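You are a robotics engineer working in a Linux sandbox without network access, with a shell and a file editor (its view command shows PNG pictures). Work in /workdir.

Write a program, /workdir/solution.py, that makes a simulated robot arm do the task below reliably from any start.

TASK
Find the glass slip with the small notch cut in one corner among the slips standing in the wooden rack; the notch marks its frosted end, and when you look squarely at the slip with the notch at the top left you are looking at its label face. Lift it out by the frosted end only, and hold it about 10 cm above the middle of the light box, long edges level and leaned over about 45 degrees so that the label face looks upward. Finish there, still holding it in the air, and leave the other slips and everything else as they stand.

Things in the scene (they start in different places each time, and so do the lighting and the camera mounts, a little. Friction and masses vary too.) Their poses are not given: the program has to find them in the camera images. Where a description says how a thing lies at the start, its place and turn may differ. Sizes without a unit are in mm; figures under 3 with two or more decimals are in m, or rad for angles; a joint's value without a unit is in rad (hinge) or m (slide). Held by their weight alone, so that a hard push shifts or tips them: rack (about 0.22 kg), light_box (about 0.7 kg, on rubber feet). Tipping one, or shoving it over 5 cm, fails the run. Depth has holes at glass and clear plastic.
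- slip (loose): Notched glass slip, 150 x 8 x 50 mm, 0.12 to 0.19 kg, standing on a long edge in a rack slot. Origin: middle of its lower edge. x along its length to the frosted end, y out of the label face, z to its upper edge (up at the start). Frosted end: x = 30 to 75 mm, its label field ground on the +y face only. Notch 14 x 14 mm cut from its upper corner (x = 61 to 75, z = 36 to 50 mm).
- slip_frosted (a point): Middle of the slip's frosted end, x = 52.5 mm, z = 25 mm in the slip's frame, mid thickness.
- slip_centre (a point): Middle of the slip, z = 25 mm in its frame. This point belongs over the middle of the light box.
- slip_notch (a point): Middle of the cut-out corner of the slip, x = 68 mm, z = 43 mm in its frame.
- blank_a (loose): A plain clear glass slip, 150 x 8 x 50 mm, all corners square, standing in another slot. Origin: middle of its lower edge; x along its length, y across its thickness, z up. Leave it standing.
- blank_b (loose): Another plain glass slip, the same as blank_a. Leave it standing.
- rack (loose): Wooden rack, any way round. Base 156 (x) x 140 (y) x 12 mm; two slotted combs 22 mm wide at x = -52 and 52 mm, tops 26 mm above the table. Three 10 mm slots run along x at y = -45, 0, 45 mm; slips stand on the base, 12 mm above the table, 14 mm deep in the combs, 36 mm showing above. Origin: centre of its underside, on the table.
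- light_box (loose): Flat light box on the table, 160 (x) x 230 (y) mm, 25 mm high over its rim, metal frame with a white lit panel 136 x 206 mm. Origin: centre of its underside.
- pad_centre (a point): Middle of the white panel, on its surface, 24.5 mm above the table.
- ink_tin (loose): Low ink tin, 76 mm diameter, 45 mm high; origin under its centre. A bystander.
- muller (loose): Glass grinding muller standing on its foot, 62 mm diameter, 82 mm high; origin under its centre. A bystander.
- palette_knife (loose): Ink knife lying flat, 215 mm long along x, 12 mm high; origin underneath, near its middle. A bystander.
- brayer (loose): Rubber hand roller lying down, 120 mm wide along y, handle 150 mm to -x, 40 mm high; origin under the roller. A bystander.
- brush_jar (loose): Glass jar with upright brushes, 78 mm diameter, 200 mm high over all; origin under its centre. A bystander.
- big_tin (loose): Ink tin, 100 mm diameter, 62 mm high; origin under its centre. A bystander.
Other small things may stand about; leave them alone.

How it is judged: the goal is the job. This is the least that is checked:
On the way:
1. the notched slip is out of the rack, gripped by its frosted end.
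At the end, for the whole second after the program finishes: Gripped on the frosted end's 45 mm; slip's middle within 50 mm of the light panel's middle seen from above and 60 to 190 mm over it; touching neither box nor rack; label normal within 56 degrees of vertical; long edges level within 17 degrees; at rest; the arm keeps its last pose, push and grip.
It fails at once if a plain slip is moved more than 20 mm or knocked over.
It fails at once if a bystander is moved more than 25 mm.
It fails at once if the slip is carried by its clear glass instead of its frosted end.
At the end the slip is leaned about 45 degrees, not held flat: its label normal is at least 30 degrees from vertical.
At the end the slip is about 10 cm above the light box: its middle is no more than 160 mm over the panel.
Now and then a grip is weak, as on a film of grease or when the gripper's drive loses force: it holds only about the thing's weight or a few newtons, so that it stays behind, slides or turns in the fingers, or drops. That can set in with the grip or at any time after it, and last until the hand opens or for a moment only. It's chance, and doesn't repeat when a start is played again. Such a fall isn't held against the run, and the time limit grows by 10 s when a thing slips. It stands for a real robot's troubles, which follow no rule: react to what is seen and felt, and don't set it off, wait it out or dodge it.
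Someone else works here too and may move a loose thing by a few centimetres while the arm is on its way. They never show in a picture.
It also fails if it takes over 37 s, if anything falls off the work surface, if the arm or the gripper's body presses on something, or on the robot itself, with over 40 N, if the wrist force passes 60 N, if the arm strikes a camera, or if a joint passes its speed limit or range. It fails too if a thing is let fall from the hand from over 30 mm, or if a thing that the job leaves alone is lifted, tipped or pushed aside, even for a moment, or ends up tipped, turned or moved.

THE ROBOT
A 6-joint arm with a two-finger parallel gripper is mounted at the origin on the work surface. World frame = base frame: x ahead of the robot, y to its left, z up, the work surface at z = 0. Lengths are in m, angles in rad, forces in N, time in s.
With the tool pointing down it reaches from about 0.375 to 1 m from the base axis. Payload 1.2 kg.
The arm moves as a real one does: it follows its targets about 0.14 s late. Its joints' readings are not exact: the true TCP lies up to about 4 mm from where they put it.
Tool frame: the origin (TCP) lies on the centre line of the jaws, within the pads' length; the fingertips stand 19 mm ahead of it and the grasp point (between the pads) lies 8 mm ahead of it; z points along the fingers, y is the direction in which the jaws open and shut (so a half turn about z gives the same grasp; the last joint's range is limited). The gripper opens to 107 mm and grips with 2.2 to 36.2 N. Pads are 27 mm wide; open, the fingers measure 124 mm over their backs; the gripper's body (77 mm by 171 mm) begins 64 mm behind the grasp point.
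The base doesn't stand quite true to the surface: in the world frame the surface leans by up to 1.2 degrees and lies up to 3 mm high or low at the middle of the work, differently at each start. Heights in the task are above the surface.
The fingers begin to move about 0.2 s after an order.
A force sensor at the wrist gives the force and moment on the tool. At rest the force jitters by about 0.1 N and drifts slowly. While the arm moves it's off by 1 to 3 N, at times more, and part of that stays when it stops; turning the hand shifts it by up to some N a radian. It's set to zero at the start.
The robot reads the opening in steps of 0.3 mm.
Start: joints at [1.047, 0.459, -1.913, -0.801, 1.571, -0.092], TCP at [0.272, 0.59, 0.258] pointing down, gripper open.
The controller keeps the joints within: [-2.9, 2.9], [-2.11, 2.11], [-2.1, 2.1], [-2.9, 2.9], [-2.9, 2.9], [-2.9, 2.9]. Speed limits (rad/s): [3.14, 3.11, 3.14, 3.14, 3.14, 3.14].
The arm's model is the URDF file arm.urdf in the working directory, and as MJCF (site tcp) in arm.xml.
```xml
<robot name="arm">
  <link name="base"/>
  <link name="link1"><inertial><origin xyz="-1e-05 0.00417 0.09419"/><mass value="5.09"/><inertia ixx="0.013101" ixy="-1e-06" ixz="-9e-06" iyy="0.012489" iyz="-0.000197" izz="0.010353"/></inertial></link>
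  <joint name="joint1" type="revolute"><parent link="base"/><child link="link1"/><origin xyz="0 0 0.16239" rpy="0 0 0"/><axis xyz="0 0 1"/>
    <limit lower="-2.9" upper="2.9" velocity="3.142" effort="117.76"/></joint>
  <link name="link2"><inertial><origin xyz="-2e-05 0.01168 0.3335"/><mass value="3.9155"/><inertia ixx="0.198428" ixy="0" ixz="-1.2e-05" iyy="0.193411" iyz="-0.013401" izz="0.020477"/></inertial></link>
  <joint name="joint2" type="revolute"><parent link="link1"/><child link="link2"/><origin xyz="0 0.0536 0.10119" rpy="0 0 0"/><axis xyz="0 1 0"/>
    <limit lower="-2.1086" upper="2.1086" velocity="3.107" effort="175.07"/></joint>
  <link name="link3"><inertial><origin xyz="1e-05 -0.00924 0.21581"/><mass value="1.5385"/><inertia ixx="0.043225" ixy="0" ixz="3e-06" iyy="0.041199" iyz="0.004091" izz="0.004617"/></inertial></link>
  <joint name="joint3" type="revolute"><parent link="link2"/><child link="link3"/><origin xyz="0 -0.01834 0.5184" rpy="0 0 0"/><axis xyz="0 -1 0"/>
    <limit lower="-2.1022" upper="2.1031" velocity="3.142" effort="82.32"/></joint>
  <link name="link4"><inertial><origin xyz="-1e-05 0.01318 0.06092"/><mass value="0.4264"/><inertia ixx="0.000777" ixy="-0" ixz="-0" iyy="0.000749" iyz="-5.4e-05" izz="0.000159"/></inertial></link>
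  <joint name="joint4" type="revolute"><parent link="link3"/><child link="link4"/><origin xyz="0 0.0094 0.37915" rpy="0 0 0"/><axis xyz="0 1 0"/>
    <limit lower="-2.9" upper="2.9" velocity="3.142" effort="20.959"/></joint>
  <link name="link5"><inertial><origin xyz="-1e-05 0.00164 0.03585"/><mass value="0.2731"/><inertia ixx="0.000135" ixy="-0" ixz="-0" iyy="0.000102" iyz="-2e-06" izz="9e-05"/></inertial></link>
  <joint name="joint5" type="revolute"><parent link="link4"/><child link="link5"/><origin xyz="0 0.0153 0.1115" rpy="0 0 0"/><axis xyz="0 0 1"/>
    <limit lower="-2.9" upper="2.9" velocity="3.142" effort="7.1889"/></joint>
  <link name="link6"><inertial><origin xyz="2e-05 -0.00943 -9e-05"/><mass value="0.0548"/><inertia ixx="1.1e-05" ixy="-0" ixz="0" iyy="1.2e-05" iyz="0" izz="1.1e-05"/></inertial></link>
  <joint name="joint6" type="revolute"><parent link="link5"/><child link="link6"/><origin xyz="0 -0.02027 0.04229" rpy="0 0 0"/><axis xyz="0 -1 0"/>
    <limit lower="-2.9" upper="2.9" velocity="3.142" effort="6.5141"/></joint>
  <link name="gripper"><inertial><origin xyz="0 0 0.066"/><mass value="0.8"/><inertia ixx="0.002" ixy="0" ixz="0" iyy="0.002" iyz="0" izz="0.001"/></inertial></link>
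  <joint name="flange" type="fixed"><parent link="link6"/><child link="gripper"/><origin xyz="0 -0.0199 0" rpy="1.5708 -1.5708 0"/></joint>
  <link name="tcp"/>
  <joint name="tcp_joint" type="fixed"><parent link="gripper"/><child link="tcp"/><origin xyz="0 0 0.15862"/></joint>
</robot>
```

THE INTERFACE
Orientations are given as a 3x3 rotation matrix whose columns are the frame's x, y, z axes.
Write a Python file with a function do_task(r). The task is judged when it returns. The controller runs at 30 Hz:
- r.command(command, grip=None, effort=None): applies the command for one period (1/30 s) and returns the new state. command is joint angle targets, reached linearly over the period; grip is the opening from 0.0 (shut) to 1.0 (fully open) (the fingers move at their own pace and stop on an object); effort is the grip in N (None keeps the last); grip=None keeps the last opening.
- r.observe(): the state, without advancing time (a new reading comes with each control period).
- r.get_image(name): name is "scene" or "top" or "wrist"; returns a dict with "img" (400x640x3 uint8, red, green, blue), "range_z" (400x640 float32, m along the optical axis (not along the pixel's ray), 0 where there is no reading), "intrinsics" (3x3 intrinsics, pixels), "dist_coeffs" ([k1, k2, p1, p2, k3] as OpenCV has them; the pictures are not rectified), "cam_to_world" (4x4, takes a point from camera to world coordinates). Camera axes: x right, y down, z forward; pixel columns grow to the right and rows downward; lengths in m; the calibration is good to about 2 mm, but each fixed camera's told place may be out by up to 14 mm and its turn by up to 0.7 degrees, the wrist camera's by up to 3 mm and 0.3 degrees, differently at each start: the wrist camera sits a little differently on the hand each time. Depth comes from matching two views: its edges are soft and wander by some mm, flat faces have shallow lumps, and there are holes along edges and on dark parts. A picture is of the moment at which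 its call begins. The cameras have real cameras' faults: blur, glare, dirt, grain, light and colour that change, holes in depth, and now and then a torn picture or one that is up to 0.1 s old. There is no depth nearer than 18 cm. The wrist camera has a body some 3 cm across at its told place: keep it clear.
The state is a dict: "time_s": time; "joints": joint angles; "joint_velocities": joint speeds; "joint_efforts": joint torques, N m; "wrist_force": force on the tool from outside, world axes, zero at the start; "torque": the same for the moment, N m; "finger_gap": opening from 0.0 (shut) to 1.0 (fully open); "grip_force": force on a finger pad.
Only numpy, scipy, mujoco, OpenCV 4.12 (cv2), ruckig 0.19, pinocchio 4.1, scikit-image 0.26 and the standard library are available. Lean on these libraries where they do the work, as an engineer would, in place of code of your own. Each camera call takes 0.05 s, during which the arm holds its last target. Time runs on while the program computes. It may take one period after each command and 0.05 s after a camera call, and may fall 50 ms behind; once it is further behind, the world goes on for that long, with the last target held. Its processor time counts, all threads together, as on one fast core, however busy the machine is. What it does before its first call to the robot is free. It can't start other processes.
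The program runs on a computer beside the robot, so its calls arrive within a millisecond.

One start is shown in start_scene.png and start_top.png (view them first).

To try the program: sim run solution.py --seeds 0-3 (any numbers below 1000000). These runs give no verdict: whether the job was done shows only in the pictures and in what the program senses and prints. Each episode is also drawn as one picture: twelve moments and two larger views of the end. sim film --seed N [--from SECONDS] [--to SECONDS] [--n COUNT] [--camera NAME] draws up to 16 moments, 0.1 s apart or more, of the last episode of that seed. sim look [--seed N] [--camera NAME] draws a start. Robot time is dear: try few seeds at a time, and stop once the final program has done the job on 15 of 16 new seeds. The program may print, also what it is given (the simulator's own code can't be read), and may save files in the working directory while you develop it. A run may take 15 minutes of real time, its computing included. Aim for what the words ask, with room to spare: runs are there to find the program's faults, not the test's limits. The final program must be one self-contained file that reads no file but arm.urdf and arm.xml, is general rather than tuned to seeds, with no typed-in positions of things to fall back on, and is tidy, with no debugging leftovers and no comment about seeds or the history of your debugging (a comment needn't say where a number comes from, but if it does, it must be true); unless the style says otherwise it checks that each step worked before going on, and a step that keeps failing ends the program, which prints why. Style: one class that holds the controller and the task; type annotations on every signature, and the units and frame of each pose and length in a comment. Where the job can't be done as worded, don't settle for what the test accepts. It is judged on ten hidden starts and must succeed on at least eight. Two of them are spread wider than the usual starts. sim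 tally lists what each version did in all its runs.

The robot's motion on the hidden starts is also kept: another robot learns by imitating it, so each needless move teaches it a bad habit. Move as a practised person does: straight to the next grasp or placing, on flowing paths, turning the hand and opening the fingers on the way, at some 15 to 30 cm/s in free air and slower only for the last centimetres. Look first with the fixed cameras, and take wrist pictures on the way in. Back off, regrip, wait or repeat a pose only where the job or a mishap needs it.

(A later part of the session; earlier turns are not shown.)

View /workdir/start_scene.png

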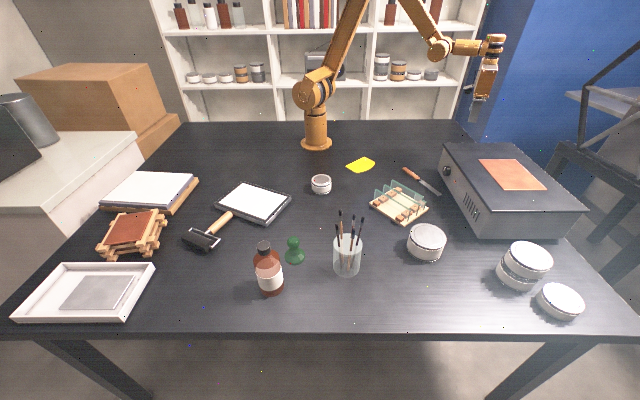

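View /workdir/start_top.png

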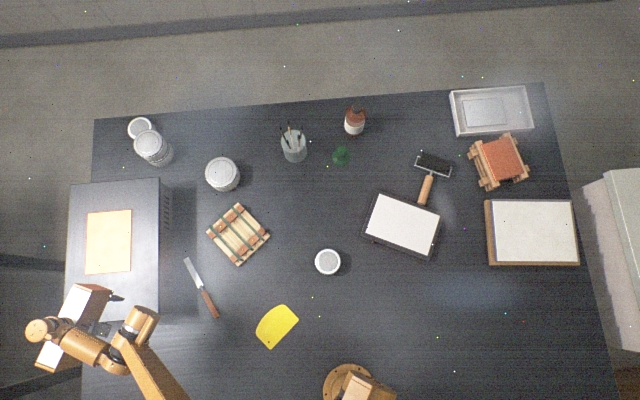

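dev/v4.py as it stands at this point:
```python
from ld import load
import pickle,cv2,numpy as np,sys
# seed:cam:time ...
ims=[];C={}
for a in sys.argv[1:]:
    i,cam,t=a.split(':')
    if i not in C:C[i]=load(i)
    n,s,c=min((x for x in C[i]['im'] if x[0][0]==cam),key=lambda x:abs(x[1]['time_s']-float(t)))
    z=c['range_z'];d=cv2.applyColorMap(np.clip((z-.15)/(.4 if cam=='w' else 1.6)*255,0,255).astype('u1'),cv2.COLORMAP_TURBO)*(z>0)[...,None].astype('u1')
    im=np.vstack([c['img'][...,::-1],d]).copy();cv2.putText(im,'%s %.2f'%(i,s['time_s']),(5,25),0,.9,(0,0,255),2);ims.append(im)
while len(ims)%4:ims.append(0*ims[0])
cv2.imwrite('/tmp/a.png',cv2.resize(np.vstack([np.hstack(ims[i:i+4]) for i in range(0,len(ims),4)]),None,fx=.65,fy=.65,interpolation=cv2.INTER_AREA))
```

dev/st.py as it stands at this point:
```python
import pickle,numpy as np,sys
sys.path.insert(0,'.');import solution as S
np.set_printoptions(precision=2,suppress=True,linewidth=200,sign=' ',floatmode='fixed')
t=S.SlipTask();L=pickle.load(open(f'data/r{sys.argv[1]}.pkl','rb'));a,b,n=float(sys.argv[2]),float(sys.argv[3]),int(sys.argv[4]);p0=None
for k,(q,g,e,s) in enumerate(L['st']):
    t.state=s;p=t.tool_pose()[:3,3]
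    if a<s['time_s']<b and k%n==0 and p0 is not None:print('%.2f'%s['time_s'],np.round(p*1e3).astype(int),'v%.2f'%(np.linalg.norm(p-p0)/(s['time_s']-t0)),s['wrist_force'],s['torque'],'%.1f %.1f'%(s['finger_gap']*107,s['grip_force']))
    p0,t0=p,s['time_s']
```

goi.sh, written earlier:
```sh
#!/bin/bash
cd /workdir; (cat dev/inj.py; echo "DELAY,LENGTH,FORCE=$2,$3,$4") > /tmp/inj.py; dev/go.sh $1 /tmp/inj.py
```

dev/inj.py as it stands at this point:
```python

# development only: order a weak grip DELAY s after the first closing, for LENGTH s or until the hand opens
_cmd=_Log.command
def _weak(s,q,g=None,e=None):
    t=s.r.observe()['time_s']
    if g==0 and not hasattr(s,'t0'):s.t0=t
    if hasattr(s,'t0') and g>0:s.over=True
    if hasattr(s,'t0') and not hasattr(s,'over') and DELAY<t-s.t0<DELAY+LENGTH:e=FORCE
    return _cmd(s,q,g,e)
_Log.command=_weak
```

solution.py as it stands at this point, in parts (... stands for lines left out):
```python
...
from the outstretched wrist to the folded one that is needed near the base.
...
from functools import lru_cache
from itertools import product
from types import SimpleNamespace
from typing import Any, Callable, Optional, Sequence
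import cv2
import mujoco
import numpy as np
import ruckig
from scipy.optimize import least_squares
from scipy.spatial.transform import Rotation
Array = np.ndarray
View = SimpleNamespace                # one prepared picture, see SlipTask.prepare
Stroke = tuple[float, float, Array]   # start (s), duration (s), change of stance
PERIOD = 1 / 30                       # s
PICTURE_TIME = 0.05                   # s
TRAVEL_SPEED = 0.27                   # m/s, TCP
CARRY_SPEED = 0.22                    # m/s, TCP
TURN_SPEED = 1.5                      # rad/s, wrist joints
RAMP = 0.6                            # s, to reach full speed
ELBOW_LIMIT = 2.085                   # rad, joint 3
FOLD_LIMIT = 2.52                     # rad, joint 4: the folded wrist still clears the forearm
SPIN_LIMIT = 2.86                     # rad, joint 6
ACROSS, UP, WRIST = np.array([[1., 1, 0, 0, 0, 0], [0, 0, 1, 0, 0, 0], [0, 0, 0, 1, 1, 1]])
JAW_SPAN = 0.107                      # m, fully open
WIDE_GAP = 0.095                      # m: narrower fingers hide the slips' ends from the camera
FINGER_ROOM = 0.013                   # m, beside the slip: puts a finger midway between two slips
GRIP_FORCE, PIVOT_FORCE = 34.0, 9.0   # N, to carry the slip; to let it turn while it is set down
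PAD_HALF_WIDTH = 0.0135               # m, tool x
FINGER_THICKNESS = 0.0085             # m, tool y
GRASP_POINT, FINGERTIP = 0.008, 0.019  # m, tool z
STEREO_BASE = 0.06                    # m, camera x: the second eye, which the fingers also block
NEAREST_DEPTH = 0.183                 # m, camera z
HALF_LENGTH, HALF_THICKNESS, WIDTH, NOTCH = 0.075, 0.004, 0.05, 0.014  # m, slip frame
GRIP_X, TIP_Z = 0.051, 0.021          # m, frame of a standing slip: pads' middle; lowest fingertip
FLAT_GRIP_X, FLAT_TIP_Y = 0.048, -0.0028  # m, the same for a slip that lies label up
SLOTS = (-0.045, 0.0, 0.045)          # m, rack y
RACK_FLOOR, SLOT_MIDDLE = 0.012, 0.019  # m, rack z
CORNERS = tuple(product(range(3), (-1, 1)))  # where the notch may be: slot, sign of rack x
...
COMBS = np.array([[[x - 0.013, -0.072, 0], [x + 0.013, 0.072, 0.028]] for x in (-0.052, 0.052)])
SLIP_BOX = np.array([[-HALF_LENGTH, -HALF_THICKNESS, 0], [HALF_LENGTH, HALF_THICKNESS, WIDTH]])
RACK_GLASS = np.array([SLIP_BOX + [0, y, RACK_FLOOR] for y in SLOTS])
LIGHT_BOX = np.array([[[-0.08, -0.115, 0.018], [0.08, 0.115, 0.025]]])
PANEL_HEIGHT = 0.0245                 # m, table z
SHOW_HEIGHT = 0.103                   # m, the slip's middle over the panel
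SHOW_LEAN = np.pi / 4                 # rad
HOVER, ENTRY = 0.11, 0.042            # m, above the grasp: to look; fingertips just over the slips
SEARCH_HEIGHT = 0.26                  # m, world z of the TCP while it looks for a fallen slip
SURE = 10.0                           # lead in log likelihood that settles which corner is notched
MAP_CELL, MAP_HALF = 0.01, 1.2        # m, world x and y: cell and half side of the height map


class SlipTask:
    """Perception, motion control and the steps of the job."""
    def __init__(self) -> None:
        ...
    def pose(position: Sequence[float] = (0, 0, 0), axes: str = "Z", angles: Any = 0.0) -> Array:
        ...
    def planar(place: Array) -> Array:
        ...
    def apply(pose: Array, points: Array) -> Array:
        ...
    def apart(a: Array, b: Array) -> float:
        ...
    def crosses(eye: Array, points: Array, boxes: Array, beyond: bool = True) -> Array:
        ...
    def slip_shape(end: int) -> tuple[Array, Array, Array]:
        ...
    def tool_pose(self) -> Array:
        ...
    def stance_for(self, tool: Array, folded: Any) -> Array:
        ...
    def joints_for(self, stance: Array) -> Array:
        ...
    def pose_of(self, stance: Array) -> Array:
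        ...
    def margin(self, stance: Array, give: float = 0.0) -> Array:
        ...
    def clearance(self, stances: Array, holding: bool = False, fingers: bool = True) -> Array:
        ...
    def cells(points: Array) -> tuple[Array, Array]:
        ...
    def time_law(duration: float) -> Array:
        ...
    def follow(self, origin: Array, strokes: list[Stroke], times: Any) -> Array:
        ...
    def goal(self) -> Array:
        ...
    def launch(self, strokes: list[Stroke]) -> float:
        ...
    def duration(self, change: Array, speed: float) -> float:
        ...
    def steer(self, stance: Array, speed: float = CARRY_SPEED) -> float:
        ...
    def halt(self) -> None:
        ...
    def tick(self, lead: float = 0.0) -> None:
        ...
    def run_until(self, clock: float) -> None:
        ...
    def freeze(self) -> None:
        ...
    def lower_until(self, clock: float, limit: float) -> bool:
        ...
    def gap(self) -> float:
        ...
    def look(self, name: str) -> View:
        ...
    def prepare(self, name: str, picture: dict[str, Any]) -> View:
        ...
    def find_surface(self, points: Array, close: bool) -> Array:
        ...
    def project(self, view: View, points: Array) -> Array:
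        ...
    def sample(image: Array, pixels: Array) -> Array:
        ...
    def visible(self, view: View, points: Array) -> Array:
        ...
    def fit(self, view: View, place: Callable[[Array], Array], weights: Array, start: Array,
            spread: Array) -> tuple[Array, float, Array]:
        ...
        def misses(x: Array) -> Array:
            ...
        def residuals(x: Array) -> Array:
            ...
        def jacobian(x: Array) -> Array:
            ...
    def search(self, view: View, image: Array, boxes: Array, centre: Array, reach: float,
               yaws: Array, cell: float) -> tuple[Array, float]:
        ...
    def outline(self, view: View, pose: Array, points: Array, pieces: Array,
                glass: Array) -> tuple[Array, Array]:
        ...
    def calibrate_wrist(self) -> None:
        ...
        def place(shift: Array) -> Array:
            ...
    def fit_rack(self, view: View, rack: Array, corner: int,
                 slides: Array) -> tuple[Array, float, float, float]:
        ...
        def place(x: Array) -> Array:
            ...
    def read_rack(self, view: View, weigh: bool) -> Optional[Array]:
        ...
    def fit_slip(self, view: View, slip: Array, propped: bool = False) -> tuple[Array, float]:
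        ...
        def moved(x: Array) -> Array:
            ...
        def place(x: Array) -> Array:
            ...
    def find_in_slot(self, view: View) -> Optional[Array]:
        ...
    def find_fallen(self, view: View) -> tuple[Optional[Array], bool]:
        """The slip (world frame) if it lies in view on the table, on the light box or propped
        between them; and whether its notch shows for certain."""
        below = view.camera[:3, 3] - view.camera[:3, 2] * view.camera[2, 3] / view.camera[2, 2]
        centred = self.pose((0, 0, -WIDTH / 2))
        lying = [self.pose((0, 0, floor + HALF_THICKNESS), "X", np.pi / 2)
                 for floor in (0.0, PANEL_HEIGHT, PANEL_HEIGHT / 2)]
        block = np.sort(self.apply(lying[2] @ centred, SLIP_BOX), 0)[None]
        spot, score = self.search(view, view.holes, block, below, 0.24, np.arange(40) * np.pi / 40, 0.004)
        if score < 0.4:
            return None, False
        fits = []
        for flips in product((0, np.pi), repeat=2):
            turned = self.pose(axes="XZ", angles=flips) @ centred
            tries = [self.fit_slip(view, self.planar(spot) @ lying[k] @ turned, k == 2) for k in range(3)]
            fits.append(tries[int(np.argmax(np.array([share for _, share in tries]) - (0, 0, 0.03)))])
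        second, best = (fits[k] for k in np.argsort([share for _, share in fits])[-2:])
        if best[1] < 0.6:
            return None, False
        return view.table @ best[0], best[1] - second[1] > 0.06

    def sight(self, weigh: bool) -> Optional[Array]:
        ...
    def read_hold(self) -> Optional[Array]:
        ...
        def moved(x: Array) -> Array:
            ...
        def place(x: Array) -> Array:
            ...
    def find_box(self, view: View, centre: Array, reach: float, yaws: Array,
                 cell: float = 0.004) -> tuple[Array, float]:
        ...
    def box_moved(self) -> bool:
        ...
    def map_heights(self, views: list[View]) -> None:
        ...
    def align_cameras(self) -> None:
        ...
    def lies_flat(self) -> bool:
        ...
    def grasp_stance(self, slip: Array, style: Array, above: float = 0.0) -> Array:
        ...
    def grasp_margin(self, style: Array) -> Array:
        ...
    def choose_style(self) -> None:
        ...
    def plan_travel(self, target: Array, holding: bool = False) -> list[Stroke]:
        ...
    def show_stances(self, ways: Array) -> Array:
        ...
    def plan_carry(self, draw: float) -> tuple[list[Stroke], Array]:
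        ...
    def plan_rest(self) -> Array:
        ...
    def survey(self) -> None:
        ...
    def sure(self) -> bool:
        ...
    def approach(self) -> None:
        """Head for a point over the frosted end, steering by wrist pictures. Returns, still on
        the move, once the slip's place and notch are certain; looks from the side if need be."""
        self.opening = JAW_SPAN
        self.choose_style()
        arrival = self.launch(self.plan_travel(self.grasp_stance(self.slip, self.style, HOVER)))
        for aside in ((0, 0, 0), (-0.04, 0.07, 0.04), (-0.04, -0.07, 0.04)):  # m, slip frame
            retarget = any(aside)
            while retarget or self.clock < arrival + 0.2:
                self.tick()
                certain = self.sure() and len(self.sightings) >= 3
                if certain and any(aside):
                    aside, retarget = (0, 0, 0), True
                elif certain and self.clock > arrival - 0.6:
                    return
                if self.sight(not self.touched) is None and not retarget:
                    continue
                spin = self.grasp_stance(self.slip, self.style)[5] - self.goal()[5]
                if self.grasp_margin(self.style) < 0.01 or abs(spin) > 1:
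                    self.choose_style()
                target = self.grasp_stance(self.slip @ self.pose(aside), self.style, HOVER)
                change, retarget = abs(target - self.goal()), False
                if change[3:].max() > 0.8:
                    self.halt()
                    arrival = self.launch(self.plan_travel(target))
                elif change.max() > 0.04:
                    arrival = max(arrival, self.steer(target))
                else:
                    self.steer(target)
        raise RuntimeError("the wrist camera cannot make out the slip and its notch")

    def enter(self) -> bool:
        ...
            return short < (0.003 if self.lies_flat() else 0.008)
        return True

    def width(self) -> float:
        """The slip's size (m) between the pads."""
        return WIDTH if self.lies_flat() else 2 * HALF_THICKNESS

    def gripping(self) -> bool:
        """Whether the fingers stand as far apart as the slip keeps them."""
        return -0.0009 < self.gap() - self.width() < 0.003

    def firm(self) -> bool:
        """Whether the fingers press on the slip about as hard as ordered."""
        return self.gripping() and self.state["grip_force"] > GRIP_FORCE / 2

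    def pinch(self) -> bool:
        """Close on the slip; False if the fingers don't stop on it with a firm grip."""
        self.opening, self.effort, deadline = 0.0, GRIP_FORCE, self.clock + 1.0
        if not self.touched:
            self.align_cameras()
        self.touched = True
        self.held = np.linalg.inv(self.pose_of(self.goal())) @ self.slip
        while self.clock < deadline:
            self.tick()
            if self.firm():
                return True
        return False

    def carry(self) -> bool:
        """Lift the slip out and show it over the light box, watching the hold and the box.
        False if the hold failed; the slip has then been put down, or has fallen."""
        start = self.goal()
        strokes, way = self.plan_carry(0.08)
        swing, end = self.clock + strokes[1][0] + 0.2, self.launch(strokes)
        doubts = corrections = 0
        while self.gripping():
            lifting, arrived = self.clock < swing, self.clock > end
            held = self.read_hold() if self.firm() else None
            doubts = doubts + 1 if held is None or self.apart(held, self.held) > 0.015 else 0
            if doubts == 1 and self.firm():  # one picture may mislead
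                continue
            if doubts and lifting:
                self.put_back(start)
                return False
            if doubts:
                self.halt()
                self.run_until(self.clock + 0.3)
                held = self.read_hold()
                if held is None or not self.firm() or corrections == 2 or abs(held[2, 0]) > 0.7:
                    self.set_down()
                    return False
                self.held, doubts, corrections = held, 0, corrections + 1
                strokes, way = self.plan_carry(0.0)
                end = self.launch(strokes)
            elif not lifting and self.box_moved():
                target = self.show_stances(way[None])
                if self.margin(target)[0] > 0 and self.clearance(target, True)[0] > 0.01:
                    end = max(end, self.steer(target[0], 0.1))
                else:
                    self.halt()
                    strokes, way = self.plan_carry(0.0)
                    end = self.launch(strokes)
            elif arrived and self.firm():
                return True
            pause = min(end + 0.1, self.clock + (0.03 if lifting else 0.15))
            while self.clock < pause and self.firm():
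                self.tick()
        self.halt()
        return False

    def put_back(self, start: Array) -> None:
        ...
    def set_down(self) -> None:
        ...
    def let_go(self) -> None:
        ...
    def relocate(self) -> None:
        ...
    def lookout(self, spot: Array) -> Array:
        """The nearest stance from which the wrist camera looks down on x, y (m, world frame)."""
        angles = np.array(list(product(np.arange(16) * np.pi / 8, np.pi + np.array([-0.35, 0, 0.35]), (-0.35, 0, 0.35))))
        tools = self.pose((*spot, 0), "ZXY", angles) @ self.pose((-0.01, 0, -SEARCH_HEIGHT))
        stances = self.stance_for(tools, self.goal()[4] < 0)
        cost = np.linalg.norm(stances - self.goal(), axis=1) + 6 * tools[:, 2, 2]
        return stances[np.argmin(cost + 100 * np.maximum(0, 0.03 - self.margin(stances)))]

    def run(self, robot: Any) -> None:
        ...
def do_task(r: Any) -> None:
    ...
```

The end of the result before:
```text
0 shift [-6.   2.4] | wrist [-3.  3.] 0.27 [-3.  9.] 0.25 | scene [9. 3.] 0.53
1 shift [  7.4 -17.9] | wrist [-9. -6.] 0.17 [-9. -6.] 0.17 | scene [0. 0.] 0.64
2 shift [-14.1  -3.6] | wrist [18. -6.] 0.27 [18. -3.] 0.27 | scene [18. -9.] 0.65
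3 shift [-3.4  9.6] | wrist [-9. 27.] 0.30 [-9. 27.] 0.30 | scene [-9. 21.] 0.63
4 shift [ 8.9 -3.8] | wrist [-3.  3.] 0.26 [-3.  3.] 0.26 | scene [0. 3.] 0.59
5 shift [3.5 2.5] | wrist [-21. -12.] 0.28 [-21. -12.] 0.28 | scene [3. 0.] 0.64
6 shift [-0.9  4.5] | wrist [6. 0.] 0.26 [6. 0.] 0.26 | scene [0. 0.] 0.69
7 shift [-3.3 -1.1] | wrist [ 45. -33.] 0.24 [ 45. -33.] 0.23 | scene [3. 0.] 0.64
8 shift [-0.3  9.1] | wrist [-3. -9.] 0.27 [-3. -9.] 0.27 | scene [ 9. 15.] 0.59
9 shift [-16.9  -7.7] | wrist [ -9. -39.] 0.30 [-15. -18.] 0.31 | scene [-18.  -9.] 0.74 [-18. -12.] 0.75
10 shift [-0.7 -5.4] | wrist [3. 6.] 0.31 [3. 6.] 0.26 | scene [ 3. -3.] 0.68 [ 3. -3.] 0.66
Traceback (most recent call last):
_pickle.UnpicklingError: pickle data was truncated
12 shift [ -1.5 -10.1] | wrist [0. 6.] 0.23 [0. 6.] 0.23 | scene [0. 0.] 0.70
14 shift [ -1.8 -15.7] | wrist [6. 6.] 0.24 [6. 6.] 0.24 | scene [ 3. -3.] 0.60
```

```bash
cd /workdir; python - <<'E'
x=open('dev/inj.py').read()
x=x.replace("    return _cmd(s,q,g,e)\n","    st=dict(_cmd(s,q,g,e))\n    if HIDE and e==FORCE and st['grip_force']>0:st['grip_force']=34.\n    return st\n");open('dev/inj.py','w').write(x)
E
sed -i 's/DELAY,LENGTH,FORCE=$2,$3,$4/DELAY,LENGTH,FORCE,HIDE=$2,$3,$4,${5:-0}/' dev/goi.sh
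cat > dev/show.sh <<'E'
for i in "$@"; do echo == $i; sed -n '/pinch/,$p' /workdir/data/r$i.txt | grep -v -E -e 'moved False' -e 'read_hold (=|[0-9]) ' -e read_rack | cut -c1-130 | head -40; done
E
( dev/goi.sh 4 2.6 99 2.2 1; dev/goi.sh 6 0.1 99 2.2 1; dev/goi.sh 0 3.4 0.4 2.2 1;  dev/goi.sh 12 2.3 99 2.2 0 ) | grep -v '^1 run'; bash dev/show.sh 4 6 0 12
```

```text
seed 4: ran (15.12 s, 0.38 s of it while the program computed)
  peaks : {'wrist_N': 6.24, 'joint_speed': 0.6}
    Try 1: the slip slid in the fingers.
    Stopped: the fallen slip lies label down or askew, where no grip can show it.
seed 4 drawn, picture: /workdir/pics/film_41_4.png
seed 6: ran (19.27 s, 0.23 s of it while the program computed)
  peaks : {'wrist_N': 6.76, 'joint_speed': 0.62}
    Try 1: the slip slid in the fingers.
    Holding the slip over the light box.
seed 6 drawn, picture: /workdir/pics/film_42_6.png
seed 0: ran (17.14 s, 0.24 s of it while the program computed)
  peaks : {'wrist_N': 2.19, 'joint_speed': 0.28}
    Try 1: the slip slid in the fingers.
    Holding the slip over the light box.
seed 0 drawn, picture: /workdir/pics/film_43_0.png
seed 12: ran (24.78 s, 0.32 s of it while the program computed)
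  peaks : {'wrist_N': 4.35, 'joint_speed': 0.57}
    Try 1: the slip slid in the fingers.
    Holding the slip over the light box.
seed 12 drawn, picture: /workdir/pics/film_44_12.png
== 4
6.56 pinch True gap 7.8 F 34.0
9.11 read_hold None gap 8.1 F 34.0
9.19 read_hold None gap 10.5 F 34.0
9.19 halt None
9.61 read_hold None gap 32.6 F 34.0
9.61 set_down None
9.61 carry False
9.61 let_go None
10.26 find_in_slot None
11.74 find_fallen None
13.52 find_fallen [0.651 0.14  0.009] up [ 0.027 -0.984 -0.175] True
== 6
6.68 pinch True gap 8.1 F 34.0
7.30 read_hold 14 gap 8.1 F 34.0
7.42 read_hold 21 gap 8.1 F 34.0
7.50 read_hold 20 gap 8.1 F 34.0
7.50 freeze [ 0.456 -0.184  0.094]
9.32 lower_until False [ 0.455 -0.184  0.053]
9.32 carry False
10.58 let_go None
11.18 find_in_slot [ 0.436 -0.232  0.013] 0.0 [ 0.001 -0.002  0.001]
11.18 relocate None
11.18 choose_style [1. 0. 0.] r 0.491
11.73 approach None
13.52 lower_until False [ 0.456 -0.184  0.053]
13.52 enter True
13.92 pinch True gap 7.8 F 34.0
17.73 carry True
== 0
7.02 pinch True gap 7.8 F 34.0
7.25 freeze [ 0.626 -0.217  0.047]
7.25 carry False
8.52 let_go None
9.12 find_in_slot [ 0.59  -0.252  0.007] 0.0 [-0.002 -0.001  0.003]
9.12 relocate None
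9.12 choose_style [0. 0. 0.] r 0.663
9.67 approach None
11.45 lower_until False [ 0.626 -0.217  0.047]
11.45 enter True
11.85 pinch True gap 7.8 F 34.0
15.60 carry True
== 12
6.63 pinch True gap 7.8 F 34.0
8.62 halt None
8.98 read_hold None gap 8.1 F 2.2
8.98 plan_rest [ 0.366 -0.213  0.001] [1.   0.   0.35]
11.93 freeze [ 0.366 -0.138  0.14 ]
11.93 lower_until True [ 0.366 -0.138  0.14 ]
14.47 lower_until False [ 0.366 -0.264  0.046]
14.47 set_down None
14.47 carry False
15.73 let_go None
16.33 relocate None
16.33 choose_style [1. 0. 0.] r 0.451
17.23 approach None
18.98 lower_until False [ 0.366 -0.263  0.042]
18.98 enter True
19.38 pinch True gap 7.8 F 34.0
23.17 carry True
```

```bash
cd /workdir; sim film --seed 4 --from 8.8 --to 10.6 --n 12 --camera wrist; python dev/v4.py 4:w:9.6 4:w:10.2 4:w:11.7 4:w:13.5; python dev/st.py 4 8.7 10.3 3; cp $(ls -t pics/part* | head -1) /tmp/b.png
```

View /tmp/b.png

View /tmp/a.png

```text
picture: /workdir/pics/part_1_4.png
8.74 [600 -28 147] v0.22 [ 3.20 -0.88 -2.28] [-0.37  0.01 -0.04] 7.8 34.0
8.94 [ 605   15  147] v0.20 [ 4.80 -0.56 -2.64] [-0.45  0.09 -0.02] 8.1 2.2
9.04 [ 606   37  147] v0.22 [ 2.64 -1.10 -1.02] [-0.47  0.05 -0.07] 8.1 2.2
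9.19 [ 605   71  146] v0.23 [ 1.85 -2.79  3.65] [-0.49 -0.03 -0.11] 10.5 2.4
9.34 [ 604  102  145] v0.21 [ 3.64 -3.10  5.84] [-0.28 -0.08 -0.13] 23.2 2.7
9.44 [ 602  120  144] v0.14 [ 3.77 -0.48  5.16] [-0.05 -0.09 -0.07] 31.8 2.8
9.54 [ 601  126  144] v0.04 [ 2.95 -2.12  5.12] [-0.22 -0.03 -0.08] 34.5 3.2
9.69 [ 601  127  142] v0.01 [ 3.72 -0.96 -0.83] [-0.42  0.07 -0.07] 11.1 0.0
9.79 [ 601  128  141] v0.01 [ 3.64 -1.28 -2.30] [-0.61  0.13 -0.08] 7.8 34.0
9.89 [ 601  128  141] v0.00 [ 3.45 -0.85 -0.89] [-0.44  0.06 -0.07] 10.2 0.2
9.99 [ 601  127  141] v0.00 [ 3.72 -0.71 -1.14] [-0.43  0.04 -0.08] 27.2 0.1
10.09 [ 601  127  141] v0.00 [ 3.58 -1.07 -0.99] [-0.43  0.06 -0.08] 48.0 0.0
10.19 [ 601  127  141] v0.00 [ 3.55 -0.89 -1.01] [-0.43  0.04 -0.08] 68.7 0.0
```

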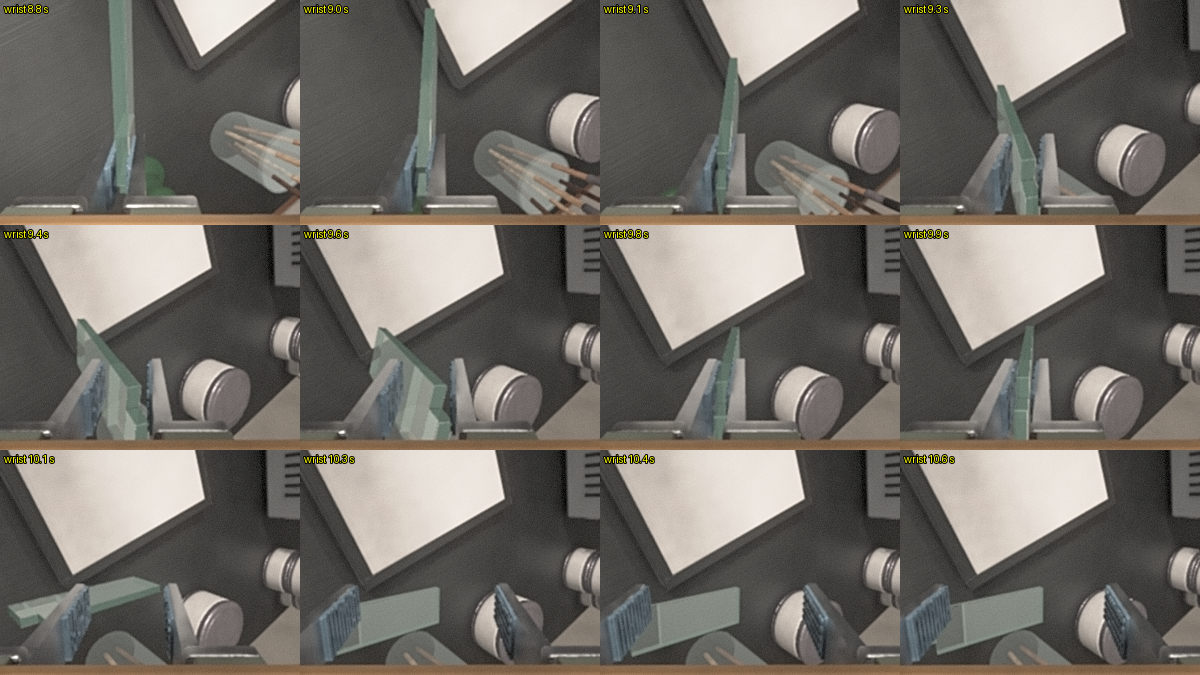

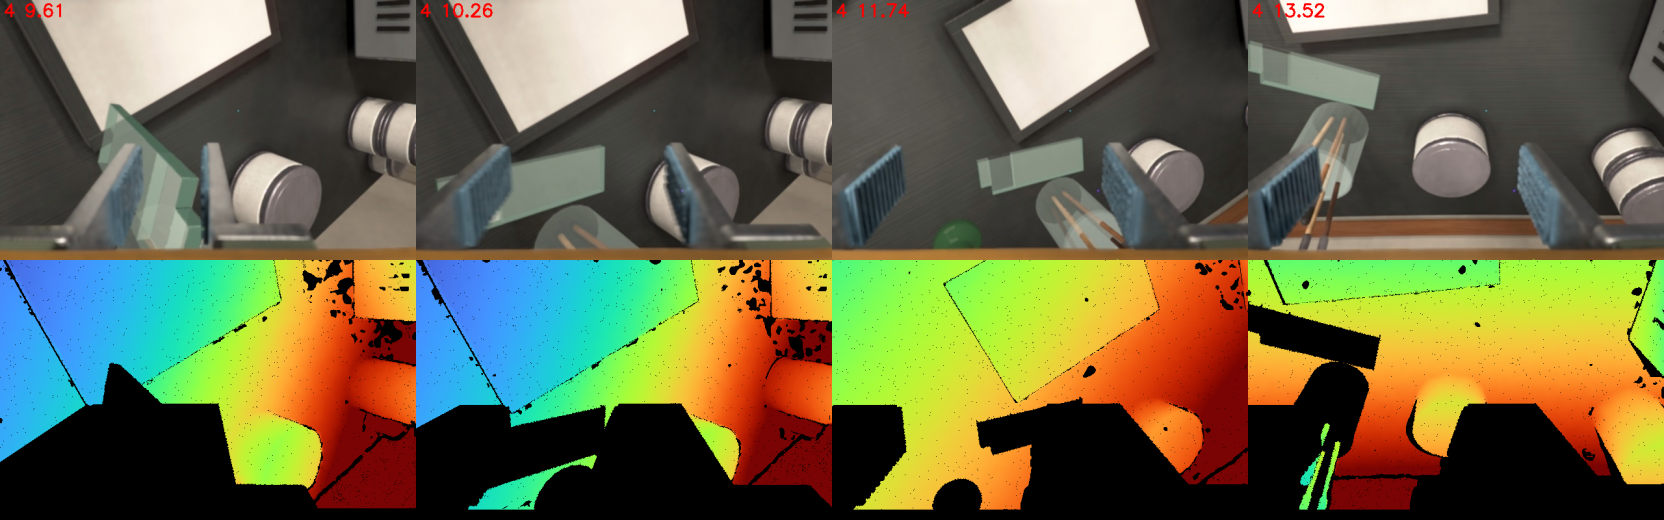

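```bash
cd /workdir; python - <<'E'
exec(open('dev/ed.py').read())
def between(a,b,new):
    global s
    i=s.index(a);j=s.index(b,i);s=s[:i]+new+s[j:]
between("    def gripping(","    def pinch(",'''    def gripping(self) -> bool:
        """Whether the slip keeps the closed fingers apart."""
        return self.gap() > self.width() - 0.0009

    def firm(self) -> bool:
        """Whether the fingers press squarely on the slip, and hard enough to carry it."""
        return (self.gripping() and self.gap() < self.width() + 0.002
                and self.state["grip_force"] > GRIP_FORCE / 2)

''')
rep('''                self.halt()
                self.run_until(self.clock + 0.3)
''','''                self.halt()
                self.run_until(self.steer(self.goal() + 0.03 * UP))  # a swung end must not snag
''')
rep('''        tools = self.pose((*spot, 0), "ZXY", angles) @ self.pose((-0.01, 0, -SEARCH_HEIGHT))
''','''        aim = self.mount @ (0, -0.1 * SEARCH_RANGE, SEARCH_RANGE, 1)  # m, tool frame: clear of the fingers
        tools = self.pose((*spot, 0), "ZXY", angles) @ self.pose(-aim[:3])
''')
rep("SEARCH_HEIGHT = 0.26                  # m, world z of the TCP while it looks for a fallen slip","SEARCH_RANGE = 0.43                   # m, from the wrist camera to where a fallen slip is sought")
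rep('''        return view.table @ best[0], best[1] - second[1] > 0.06''','''        whole = self.visible(view, self.apply(best[0], self.slip_shape(1)[0])).mean() > 0.85
        return view.table @ best[0], bool(whole and best[1] - second[1] > 0.05)''')
save()
x=open('dev/inj.py').read()
x=x.replace("<DELAY+LENGTH:e=FORCE","<DELAY+LENGTH:\n        if FORCE:e=FORCE\n        else:g=.25");open('dev/inj.py','w').write(x)
E
( dev/goi.sh 4 2.6 99 2.2 1; dev/goi.sh 1,7 3.6 0.5 0;  dev/goi.sh 5 2.6 0.5 0; dev/goi.sh 14 3.0 0.3 2.2 1 ) | grep -v '^. run'; bash dev/show.sh 4 1 7 5 14
```

```text
seed 4: ran (27.33 s, 0.32 s of it while the program computed)
  peaks : {'wrist_N': 4.26, 'joint_speed': 0.6}
    Try 1: the slip slid in the fingers.
    Holding the slip over the light box.
seed 4 drawn, picture: /workdir/pics/film_45_4.png
seed 1: ran (24.27 s, 0.53 s of it while the program computed)
  peaks : {'wrist_N': 2.04, 'joint_speed': 0.5}
    Try 1: the slip slid in the fingers.
    Holding the slip over the light box.
seed 7: ran (10.83 s, 0.18 s of it while the program computed)
  peaks : {'wrist_N': 2.03, 'joint_speed': 0.63}
    Holding the slip over the light box.
seed 1 drawn, picture: /workdir/pics/film_47_1.png
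seed 7 drawn, picture: /workdir/pics/film_47_7.png
seed 5: ran (19.12 s, 0.47 s of it while the program computed)
  peaks : {'wrist_N': 1.87, 'joint_speed': 0.34}
    Try 1: the slip slid in the fingers.
    Stopped: the fallen slip cannot be made out.
seed 5 drawn, picture: /workdir/pics/film_48_5.png
seed 14: ran (14.52 s, 0.22 s of it while the program computed)
  peaks : {'wrist_N': 4.77, 'joint_speed': 0.64}
    Holding the slip over the light box.
seed 14 drawn, picture: /workdir/pics/film_49_14.png
== 4
6.53 pinch True gap 7.8 F 34.0
7.50 read_hold 11 gap 8.1 F 10.9
7.50 halt None
9.17 read_hold None gap 8.1 F 34.0
9.25 read_hold None gap 8.1 F 34.0
9.25 halt None
9.93 read_hold None gap 8.1 F 34.0
9.93 plan_rest [ 0.347 -0.338  0.007] [1.   0.   0.35]
13.52 freeze [ 0.385 -0.274  0.138]
13.52 lower_until True [ 0.385 -0.274  0.138]
16.05 lower_until False [ 0.322 -0.383  0.051]
16.05 set_down None
16.05 carry False
17.32 let_go None
17.92 relocate None
17.92 choose_style [1. 0. 0.] r 0.499
18.82 approach None
20.57 lower_until False [ 0.322 -0.381  0.046]
20.57 enter True
20.97 pinch True gap 7.8 F 33.9
25.72 carry True
== 1
6.66 pinch True gap 7.8 F 34.0
10.14 halt None
10.78 read_hold None gap 1.9 F 0.0
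10.78 set_down None
10.78 carry False
11.22 let_go None
11.82 find_in_slot None
13.51 find_fallen [0.448 0.141 0.027] up [ 0.017  1.    -0.016] False
14.72 find_fallen [0.448 0.141 0.027] up [ 0.016  1.    -0.016] True
14.72 relocate None
14.72 choose_style [1. 0. 0.] r 0.479
17.89 approach None
19.64 lower_until False [0.439 0.191 0.045]
19.64 enter True
20.04 pinch True gap 49.9 F 34.0
22.69 carry True
== 7
5.98 pinch True gap 7.8 F 34.0
9.40 carry True
== 5
6.80 pinch True gap 7.8 F 34.0
9.25 halt None
9.88 read_hold None gap 3.8 F 0.0
9.88 set_down None
9.88 carry False
10.33 let_go None
10.93 find_in_slot None
12.42 find_fallen None
14.04 find_fallen None
15.93 find_fallen None
17.51 find_fallen [0.615 0.03  0.009] up [-0.013 -0.044 -0.999] False
== 14
6.62 pinch True gap 7.8 F 34.0
9.50 halt None
10.13 read_hold 49 gap 7.8 F 34.0
10.38 read_hold 23 gap 7.8 F 34.0
10.47 read_hold 22 gap 7.8 F 34.0
10.47 halt None
11.15 read_hold 23 gap 7.8 F 34.0
13.00 carry True
```

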